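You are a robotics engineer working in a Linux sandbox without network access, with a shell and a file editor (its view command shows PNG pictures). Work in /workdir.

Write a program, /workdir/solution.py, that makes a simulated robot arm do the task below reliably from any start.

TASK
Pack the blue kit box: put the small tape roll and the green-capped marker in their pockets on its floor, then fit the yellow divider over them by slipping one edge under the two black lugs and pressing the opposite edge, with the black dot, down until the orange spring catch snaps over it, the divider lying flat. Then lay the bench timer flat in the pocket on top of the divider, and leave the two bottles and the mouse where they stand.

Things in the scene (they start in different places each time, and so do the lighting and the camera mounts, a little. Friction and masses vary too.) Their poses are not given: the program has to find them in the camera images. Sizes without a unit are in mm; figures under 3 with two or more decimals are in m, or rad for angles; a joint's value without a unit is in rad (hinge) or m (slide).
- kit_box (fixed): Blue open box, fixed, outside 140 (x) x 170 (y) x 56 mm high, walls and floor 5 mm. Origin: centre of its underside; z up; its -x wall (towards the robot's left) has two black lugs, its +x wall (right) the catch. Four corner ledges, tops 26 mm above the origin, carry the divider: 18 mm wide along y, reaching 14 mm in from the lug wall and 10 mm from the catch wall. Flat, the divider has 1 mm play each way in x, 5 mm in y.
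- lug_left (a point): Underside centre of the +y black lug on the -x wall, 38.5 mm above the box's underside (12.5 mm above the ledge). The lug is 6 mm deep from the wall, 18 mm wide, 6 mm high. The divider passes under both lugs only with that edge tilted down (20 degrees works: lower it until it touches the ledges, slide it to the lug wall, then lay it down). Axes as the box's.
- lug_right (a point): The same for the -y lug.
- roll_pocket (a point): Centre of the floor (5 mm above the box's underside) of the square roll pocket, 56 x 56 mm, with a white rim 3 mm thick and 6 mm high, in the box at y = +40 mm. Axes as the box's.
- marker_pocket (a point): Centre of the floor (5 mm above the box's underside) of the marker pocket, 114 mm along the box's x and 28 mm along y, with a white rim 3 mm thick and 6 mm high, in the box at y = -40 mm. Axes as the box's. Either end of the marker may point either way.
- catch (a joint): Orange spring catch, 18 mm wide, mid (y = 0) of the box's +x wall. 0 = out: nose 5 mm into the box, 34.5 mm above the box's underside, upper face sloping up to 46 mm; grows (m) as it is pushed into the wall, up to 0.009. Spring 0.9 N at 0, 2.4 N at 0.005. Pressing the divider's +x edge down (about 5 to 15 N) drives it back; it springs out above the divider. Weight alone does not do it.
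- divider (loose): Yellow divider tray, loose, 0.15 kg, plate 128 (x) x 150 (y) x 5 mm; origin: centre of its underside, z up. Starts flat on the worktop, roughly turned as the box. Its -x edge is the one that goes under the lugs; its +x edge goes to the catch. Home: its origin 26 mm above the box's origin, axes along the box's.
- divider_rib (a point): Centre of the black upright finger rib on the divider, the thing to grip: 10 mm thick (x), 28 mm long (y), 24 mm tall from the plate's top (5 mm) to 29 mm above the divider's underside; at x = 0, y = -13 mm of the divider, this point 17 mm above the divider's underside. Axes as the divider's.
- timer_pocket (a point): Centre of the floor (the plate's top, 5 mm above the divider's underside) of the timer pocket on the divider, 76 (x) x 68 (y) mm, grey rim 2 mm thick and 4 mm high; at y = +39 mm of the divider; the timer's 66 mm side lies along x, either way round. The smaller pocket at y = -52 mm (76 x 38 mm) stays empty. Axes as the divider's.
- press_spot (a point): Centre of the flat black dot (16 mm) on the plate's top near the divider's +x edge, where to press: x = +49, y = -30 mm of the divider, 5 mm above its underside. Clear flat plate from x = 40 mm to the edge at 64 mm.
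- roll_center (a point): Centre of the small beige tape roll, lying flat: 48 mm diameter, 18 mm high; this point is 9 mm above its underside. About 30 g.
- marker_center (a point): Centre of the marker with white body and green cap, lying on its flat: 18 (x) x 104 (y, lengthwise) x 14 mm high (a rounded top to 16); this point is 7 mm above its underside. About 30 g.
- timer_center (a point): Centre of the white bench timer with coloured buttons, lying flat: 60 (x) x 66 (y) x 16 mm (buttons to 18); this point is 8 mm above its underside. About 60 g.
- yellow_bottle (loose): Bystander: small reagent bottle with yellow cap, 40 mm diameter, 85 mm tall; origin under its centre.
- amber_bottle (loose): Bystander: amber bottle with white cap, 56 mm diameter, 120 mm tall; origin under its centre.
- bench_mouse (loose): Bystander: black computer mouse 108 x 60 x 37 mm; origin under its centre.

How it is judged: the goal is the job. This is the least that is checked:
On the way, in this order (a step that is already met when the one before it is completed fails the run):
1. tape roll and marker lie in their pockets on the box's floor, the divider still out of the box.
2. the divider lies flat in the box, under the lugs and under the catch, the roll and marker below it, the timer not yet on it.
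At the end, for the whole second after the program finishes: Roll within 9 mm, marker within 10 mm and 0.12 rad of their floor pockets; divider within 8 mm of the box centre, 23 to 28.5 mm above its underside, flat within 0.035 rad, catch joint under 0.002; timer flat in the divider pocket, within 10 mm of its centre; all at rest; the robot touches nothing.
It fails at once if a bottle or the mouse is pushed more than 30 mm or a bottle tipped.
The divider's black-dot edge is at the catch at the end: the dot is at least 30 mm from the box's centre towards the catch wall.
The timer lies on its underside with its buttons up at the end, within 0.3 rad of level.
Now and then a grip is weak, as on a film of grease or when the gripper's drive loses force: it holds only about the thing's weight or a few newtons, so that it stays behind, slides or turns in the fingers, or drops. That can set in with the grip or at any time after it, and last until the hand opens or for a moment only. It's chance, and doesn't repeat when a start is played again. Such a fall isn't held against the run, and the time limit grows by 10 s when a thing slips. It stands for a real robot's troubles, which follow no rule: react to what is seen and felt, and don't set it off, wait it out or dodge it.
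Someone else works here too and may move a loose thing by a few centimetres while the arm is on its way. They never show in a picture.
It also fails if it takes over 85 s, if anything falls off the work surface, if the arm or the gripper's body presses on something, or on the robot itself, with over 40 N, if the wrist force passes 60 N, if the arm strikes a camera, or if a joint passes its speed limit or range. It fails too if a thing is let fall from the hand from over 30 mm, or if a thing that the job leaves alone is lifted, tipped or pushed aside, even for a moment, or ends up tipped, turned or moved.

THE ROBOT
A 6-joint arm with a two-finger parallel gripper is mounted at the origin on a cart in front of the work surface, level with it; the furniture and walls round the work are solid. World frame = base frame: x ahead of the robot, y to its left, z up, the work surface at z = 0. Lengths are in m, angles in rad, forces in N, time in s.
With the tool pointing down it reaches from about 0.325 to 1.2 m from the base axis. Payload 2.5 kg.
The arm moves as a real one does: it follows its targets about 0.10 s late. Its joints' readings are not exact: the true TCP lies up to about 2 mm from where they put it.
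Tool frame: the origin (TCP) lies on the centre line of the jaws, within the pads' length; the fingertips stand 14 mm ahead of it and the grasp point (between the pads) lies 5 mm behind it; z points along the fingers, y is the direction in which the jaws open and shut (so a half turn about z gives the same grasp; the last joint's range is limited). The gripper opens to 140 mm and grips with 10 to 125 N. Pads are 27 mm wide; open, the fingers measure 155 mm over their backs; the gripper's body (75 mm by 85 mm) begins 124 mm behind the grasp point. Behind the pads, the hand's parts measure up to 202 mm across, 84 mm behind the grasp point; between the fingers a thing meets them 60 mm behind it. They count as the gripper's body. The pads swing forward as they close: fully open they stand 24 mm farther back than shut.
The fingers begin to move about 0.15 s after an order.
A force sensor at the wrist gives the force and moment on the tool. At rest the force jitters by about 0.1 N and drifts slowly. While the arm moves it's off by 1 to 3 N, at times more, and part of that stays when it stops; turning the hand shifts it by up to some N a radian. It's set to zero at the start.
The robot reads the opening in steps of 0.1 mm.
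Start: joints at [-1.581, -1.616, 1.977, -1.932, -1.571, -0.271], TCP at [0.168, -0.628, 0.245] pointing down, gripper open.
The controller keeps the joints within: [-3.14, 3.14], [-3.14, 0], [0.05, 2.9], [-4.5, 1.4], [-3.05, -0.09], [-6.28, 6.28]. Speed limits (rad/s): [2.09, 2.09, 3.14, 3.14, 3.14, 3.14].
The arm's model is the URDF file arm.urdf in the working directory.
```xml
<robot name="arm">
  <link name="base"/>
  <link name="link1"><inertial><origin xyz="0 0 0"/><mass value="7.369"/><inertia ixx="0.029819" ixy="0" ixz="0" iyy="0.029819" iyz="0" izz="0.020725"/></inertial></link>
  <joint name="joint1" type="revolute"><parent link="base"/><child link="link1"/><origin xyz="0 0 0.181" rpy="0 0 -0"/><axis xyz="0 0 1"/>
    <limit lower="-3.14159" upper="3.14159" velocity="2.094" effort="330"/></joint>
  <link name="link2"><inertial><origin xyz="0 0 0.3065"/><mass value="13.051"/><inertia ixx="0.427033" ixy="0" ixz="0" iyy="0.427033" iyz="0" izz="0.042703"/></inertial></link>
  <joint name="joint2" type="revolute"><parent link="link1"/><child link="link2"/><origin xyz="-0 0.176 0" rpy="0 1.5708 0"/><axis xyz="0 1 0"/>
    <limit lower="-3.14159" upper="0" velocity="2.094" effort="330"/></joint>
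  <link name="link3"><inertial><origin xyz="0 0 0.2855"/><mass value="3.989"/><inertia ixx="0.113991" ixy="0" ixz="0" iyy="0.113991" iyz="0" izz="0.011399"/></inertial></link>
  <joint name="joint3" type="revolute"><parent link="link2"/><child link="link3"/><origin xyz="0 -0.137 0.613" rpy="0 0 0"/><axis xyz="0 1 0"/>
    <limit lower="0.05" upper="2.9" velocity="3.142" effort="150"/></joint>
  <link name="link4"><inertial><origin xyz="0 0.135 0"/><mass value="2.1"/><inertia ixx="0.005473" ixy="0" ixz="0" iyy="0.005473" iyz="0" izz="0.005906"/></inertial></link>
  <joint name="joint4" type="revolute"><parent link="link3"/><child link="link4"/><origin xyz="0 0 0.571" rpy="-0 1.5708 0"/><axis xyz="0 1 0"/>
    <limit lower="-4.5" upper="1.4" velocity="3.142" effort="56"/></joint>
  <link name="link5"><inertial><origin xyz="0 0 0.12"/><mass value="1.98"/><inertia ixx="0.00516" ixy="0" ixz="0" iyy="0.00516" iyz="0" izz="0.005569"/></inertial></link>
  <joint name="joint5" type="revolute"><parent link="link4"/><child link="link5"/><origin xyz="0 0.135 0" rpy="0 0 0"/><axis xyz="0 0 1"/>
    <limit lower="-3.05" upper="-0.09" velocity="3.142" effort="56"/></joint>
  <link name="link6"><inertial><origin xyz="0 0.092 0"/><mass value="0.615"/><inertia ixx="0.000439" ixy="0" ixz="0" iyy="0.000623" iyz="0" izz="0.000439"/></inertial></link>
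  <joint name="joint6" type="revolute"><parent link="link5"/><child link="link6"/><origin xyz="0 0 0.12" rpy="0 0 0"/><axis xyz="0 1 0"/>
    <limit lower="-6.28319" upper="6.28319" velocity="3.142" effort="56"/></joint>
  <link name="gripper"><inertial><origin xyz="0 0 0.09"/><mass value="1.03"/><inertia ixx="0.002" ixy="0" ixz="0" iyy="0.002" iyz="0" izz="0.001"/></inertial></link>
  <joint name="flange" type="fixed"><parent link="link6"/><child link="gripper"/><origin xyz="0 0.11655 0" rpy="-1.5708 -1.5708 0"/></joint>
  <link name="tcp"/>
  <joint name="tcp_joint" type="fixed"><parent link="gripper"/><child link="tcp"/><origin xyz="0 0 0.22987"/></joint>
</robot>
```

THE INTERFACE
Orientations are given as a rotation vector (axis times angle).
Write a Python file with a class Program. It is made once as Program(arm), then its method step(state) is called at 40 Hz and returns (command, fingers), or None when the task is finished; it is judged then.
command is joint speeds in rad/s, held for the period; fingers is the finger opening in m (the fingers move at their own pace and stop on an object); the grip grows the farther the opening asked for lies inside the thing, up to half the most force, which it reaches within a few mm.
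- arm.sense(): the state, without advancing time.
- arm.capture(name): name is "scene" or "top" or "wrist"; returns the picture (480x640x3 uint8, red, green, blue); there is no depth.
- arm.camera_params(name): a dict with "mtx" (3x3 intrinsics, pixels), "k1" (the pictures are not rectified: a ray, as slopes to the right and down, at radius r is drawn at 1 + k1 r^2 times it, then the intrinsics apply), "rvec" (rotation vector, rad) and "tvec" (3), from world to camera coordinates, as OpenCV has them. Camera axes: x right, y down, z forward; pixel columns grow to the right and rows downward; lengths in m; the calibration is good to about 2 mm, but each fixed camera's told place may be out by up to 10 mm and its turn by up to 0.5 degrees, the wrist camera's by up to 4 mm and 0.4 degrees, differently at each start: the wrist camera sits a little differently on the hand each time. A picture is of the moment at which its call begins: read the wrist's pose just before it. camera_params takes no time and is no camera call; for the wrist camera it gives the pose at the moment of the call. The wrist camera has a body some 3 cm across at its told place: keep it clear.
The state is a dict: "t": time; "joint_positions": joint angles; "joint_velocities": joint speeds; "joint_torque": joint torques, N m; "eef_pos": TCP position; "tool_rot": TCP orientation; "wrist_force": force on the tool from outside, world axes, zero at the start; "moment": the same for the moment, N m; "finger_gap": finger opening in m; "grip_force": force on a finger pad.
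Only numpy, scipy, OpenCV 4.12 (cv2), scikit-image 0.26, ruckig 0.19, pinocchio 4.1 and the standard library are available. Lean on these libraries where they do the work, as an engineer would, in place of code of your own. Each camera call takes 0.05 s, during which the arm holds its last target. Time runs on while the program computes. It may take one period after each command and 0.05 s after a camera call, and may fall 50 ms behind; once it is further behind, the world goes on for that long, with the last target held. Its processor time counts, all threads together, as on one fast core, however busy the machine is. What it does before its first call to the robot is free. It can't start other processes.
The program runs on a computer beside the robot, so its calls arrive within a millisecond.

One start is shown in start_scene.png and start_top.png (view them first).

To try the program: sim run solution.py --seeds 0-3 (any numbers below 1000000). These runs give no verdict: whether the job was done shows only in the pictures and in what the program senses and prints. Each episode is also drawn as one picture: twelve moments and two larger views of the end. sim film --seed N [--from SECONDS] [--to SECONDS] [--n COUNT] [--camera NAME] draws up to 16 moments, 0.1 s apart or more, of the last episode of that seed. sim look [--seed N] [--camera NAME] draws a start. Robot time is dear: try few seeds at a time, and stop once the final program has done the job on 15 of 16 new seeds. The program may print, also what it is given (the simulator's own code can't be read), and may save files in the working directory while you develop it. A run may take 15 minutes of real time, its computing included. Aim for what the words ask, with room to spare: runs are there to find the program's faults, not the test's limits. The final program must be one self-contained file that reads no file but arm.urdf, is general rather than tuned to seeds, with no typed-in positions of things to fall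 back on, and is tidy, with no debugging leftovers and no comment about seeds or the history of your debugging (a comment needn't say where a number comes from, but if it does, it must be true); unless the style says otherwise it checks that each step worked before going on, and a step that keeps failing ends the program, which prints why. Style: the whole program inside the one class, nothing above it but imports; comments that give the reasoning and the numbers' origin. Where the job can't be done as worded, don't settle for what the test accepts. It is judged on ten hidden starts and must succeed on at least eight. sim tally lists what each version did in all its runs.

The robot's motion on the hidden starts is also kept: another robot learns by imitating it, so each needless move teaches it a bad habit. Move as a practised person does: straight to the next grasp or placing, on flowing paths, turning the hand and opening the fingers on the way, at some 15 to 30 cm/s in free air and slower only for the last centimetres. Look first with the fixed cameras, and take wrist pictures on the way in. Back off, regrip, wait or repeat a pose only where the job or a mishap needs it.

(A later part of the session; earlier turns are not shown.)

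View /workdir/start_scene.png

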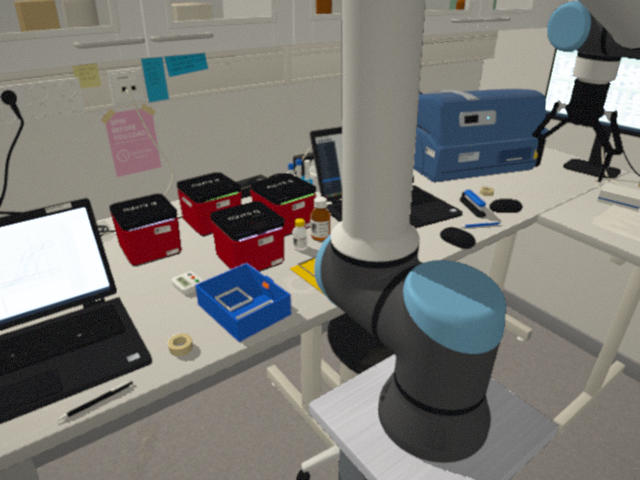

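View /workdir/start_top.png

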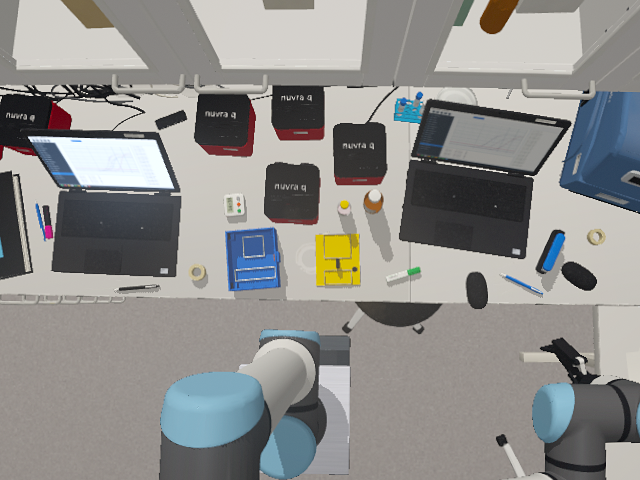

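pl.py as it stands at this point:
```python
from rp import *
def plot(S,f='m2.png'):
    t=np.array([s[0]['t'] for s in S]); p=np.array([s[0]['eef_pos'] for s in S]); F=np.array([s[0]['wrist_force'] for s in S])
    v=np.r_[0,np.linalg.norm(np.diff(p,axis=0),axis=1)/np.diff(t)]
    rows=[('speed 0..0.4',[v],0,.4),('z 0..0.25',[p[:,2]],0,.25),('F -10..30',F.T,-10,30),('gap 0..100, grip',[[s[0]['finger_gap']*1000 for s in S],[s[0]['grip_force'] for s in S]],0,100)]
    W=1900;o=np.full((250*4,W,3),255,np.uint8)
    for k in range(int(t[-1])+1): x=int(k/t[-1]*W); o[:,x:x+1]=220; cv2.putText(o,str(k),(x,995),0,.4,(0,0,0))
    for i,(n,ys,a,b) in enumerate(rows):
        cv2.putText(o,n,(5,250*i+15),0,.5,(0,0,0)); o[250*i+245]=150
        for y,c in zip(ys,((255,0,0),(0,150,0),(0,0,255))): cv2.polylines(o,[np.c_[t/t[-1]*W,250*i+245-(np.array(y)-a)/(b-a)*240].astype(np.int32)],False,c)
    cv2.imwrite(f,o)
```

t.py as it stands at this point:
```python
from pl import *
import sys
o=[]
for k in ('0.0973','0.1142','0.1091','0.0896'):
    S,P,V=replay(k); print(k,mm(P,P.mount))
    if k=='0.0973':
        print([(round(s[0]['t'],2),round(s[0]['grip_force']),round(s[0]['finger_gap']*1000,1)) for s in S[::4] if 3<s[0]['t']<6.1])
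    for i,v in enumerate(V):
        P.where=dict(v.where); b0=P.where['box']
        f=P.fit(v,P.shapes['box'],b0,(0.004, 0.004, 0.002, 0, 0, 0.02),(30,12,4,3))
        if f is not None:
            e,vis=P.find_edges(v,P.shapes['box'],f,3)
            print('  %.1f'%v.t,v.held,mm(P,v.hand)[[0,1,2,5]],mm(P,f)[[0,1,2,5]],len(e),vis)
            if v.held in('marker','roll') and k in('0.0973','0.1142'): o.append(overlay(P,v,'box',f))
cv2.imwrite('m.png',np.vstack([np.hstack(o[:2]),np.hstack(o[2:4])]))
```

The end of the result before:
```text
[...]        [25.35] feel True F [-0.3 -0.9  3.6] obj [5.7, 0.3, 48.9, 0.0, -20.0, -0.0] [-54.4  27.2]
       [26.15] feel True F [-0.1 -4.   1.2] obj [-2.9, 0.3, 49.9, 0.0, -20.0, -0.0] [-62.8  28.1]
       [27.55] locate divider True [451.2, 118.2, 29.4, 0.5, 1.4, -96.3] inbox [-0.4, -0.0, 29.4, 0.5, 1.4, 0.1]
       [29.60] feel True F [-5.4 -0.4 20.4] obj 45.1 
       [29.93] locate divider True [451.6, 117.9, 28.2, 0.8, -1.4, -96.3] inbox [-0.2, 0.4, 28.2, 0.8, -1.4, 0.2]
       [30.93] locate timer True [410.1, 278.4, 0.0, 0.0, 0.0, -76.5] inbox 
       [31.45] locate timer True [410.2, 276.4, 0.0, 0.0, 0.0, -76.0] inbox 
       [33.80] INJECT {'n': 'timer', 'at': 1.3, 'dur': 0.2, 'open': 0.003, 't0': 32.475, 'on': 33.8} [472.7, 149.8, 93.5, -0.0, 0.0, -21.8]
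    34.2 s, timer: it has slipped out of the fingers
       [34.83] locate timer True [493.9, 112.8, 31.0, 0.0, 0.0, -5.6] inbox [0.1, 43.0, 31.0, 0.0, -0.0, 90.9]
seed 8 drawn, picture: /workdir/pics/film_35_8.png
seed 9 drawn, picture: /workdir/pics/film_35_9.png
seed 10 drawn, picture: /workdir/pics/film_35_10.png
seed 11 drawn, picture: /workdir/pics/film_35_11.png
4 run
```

```bash
cd /workdir; cat > t.py <<'E'
from pl import *
S,P,V=replay('0.1091'); trace(S,13.3,14.3,2); A=V[-3:]
S,P,V=replay('0.1142'); trace(S,19.6,20.5,3); trace(S,26.2,27.5,4); sheet(A+[v for v in V if 27<v.t<30]+V[-1:],cols=3,sc=1)
E
python3 t.py | cut -c1-200
```

View /workdir/m.png

```text
13.300 cmd [485.3 173.9  66.4   0.    0.    4. ] pos [485.8 173.4  80.2] F [7.4 2.9 1.5] dF [0.4 2.  1.4] fing 72.0 gap 72.0 grip 0.0 None
13.350 cmd [485.3 173.9  61.2   0.    0.    4. ] pos [485.5 173.8  74.4] F [ 6.5  1.  -0.6] dF [-0.5 -0.3 -0.9] fing 72.0 gap 72.0 grip 0.0 None
13.450 cmd [485.2 173.9  57.5   0.    0.    4. ] pos [485.1 173.9  63.9] F [ 6.1  0.6 -1.2] dF [-0.6 -0.6 -1.4] fing 72.0 gap 72.0 grip 0.0 None
13.500 cmd [484.8 173.8  54.8   0.    0.    4. ] pos [485.1 173.9  61.1] F [7.2 0.3 0. ] dF [ 0.5 -0.9 -0.1] fing 72.0 gap 72.0 grip 0.0 None
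13.550 cmd [484.7 173.8  52.    0.    0.    4. ] pos [485.1 173.9  58.4] F [ 7.8  0.2 -0.1] dF [ 1.  -0.7 -0.2] fing 72.0 gap 72.0 grip 0.0 None
13.600 cmd [484.7 173.8  48.2   0.    0.    4. ] pos [484.9 173.8  55.6] F [6.9 0.8 0.1] dF [-0.  0. -0.] fing 72.0 gap 72.0 grip 0.0 None
13.650 cmd [484.7 173.8  43.8   0.    0.    4. ] pos [484.8 173.8  52.7] F [6.8 1.3 0.7] dF [-0.1  0.5  0.4] fing 72.0 gap 72.0 grip 0.0 None
13.700 cmd [484.7 173.8  39.3   0.    0.    4. ] pos [484.9 173.8  49.2] F [6.8 1.1 0.2] dF [-0.1  0.2 -0.2] fing 72.0 gap 72.0 grip 0.0 None
13.750 cmd [484.7 173.8  34.8   0.    0.    4. ] pos [484.8 173.8  45.1] F [6.4 1.4 0.6] dF [-0.4  0.5  0.4] fing 72.0 gap 72.0 grip 0.0 None
13.800 cmd [484.7 173.8  30.4   0.    0.    4. ] pos [484.8 173.8  40.7] F [7.7 1.8 0.4] dF [1.  0.7 0. ] fing 72.0 gap 72.0 grip 0.0 None
13.850 cmd [484.7 173.8  26.8   0.    0.    4. ] pos [484.8 173.8  36.2] F [6.9 0.6 1.4] dF [-0.  -0.6  1. ] fing 72.0 gap 72.0 grip 0.0 None
13.900 cmd [484.7 173.8  24.6   0.    0.    4. ] pos [484.7 173.8  31.9] F [ 7.2  1.6 -0. ] dF [ 0.4  0.6 -0.4] fing 72.0 gap 72.0 grip 0.0 None
13.950 cmd [484.7 173.8  23.9   0.    0.    4. ] pos [484.6 173.8  28.3] F [ 6.6  1.2 -1. ] dF [-0.3  0.  -1.3] fing 72.0 gap 72.0 grip 0.0 None
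14.000 cmd [484.7 173.8  23.8   0.    0.    4. ] pos [484.5 173.8  25.8] F [ 7.   1.1 -0.6] dF [ 0.1  0.1 -0.7] fing 45.0 gap 72.0 grip 0.0 None
14.050 cmd [484.7 173.8  23.8   0.    0.    4. ] pos [484.5 173.8  24.4] F [ 6.2  1.2 -0.8] dF [-0.7  0.1 -0.9] fing 45.0 gap 72.0 grip 0.0 None
14.100 cmd [484.7 173.8  23.8   0.    0.    4. ] pos [484.5 173.8  23.9] F [ 6.4  1.3 -0.3] dF [-0.3  0.2 -0.2] fing 45.0 gap 72.0 grip 0.0 None
14.150 cmd [484.7 173.8  23.8   0.    0.    4. ] pos [484.6 173.8  23.8] F [ 6.5  0.9 -0.1] dF [-0.2 -0.2 -0. ] fing 45.0 gap 72.0 grip 0.0 None
14.200 cmd [484.7 173.8  23.8   0.    0.    4. ] pos [484.7 174.4  23.8] F [-17.9  58.   46.6] dF [-24.5  56.9  46.7] fing 45.0 gap 62.8 grip 26.4 None
19.650 cmd [ 438.  -101.4   24.1    0.     0.    -5.1] pos [ 437.9 -101.4   24.1] F [2.4 0.6 0.3] dF [ 0.6 -0.3  0.2] fing 7.0 gap 30.0 grip 0.0 None
19.725 cmd [ 438.  -101.4   24.1    0.     0.    -5.1] pos [ 438.  -101.4   24.1] F [2.  0.6 0.3] dF [ 0.1 -0.2  0.2] fing 7.0 gap 11.7 grip 0.0 None
19.800 cmd [ 438.  -101.4   24.1    0.     0.    -5.1] pos [ 438.1 -101.5   24.2] F [1.9 0.8 2.5] dF [-0.3  0.1  2.1] fing 7.0 gap 8.3 grip 33.7 None
19.875 cmd [ 438.  -101.4   24.2    0.     0.    -5.1] pos [ 438.1 -101.5   24.2] F [1.7 0.7 2.2] dF [-0.4  0.   1.3] fing 7.0 gap 8.3 grip 33.8 divider
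19.950 cmd [ 438.  -101.4   26.1    0.     0.    -5.1] pos [ 438.1 -101.5   24.3] F [ 2.2  0.4 -1.4] dF [ 0.1 -0.2 -2.5] fing 7.0 gap 8.3 grip 33.5 divider
20.025 cmd [ 438.  -101.4   31.8    0.     0.    -5.1] pos [ 437.8 -101.3   25.1] F [ 1.6  0.7 -2.7] dF [-0.4  0.  -3. ] fing 7.0 gap 8.3 grip 33.5 divider
20.100 cmd [ 438.  -101.4   42.1    0.     0.    -5.1] pos [ 437.6 -101.2   28.8] F [ 1.8  0.3 -4. ] dF [-0.1 -0.3 -3.4] fing 7.0 gap 8.3 grip 33.5 divider
20.175 cmd [ 438.  -101.4   56.6    0.     0.    -5.1] pos [ 437.6 -101.1   36.6] F [ 2.7 -0.2 -3.2] dF [ 0.7 -0.9 -1.9] fing 7.0 gap 8.3 grip 33.2 divider
20.250 cmd [ 438.  -101.4   73.6    0.     0.    -5.1] pos [ 437.6 -101.2   48.8] F [ 2.   1.6 -0.1] dF [-0.3  0.9  1.4] fing 7.0 gap 8.3 grip 29.2 divider
20.325 cmd [ 438.  -101.    90.6   -0.     0.    -5.1] pos [ 437.8 -101.3   64.3] F [ 1.5  0.5 -0.3] dF [-0.7 -0.2  1. ] fing 7.0 gap 8.2 grip 17.5 divider
20.400 cmd [438.  -98.5 103.8  -0.3   0.   -5.1] pos [ 438.1 -101.3   81.3] F [ 2.6 -1.   1.9] dF [ 0.5 -1.7  2.8] fing 7.0 gap 7.0 grip 0.0 None
20.475 cmd [438.  -95.  110.6  -0.6   0.   -5.1] pos [ 438.4 -100.    96.5] F [2.1 0.3 2.6] dF [-0.  -0.3  3.5] fing 7.0 gap 7.0 grip 0.0 None
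26.250 cmd [439.6 131.1  73.8 -19.4   0.2  -6.6] pos [439.7 131.7  74.4] F [ 1.7  0.5 -0.1] dF [-0.2 -0.2 -0.9] fing 7.0 gap 8.2 grip 32.2 divider
26.350 cmd [439.4 129.7  72.1 -17.6   0.2  -6.6] pos [439.6 131.1  73.8] F [ 2.3  1.4 -0.1] dF [ 0.5  0.6 -0.6] fing 7.0 gap 8.2 grip 32.2 divider
26.450 cmd [439.1 128.2  70.2 -15.5   0.2  -6.5] pos [439.3 129.9  72.2] F [ 1.2 -0.   1.6] dF [-0.6 -0.7  1.2] fing 7.0 gap 8.2 grip 32.2 divider
26.550 cmd [438.9 126.8  68.2 -13.5   0.2  -6.5] pos [439.1 128.4  70.4] F [1.4 0.9 0.1] dF [-0.4  0.2 -0.5] fing 7.0 gap 8.2 grip 32.2 divider
26.650 cmd [438.7 125.3  66.3 -11.5   0.2  -6.5] pos [438.9 127.   68.5] F [2.2 1.  0.6] dF [0.4 0.2 0.1] fing 7.0 gap 8.2 grip 32.2 divider
26.750 cmd [438.5 123.8  64.4  -9.5   0.3  -6.5] pos [438.6 125.5  66.6] F [ 2.8  2.5 -0.2] dF [ 1.   1.5 -0.4] fing 7.0 gap 8.2 grip 32.1 divider
26.850 cmd [438.3 122.6  62.9  -7.8   0.3  -6.5] pos [438.4 124.   64.6] F [ 1.4  1.5 -0.6] dF [-0.6  0.2 -0.6] fing 7.0 gap 8.2 grip 32.1 divider
26.950 cmd [438.3 122.4  62.6  -7.6   0.3  -6.5] pos [438.2 122.8  63.1] F [ 1.8  0.7 -1.5] dF [-0.1 -0.6 -1.1] fing 7.0 gap 8.2 grip 32.1 divider
27.050 cmd [438.3 122.4  62.6  -7.6   0.3  -6.5] pos [438.1 122.3  62.6] F [ 1.7  0.9 -1.3] dF [-0.2 -0.3 -0.5] fing 7.0 gap 8.2 grip 32.1 divider
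27.150 cmd [438.3 122.4  62.6  -7.6   0.3  -6.5] pos [438.1 122.3  62.5] F [ 1.9  1.2 -1.6] dF [-0.1 -0.  -0.6] fing 30.0 gap 8.2 grip 32.1 None
27.250 cmd [438.3 122.4  62.6  -7.6   0.3  -6.5] pos [438.1 122.4  62.5] F [ 2.2  1.4 -1.3] dF [ 0.2  0.2 -0.1] fing 30.0 gap 8.2 grip 32.1 None
27.350 cmd [438.3 122.4  63.6  -7.6   0.3  -6.5] pos [438.2 122.4  62.6] F [1.9 1.4 0.2] dF [-0.1  0.2  0.9] fing 30.0 gap 28.9 grip 0.0 None
27.450 cmd [438.3 122.4  69.8  -7.6   0.3  -6.5] pos [438.1 122.4  63.7] F [ 2.2  1.8 -0.9] dF [ 0.2  0.5 -0.3] fing 30.0 gap 30.0 grip 0.0 None
```

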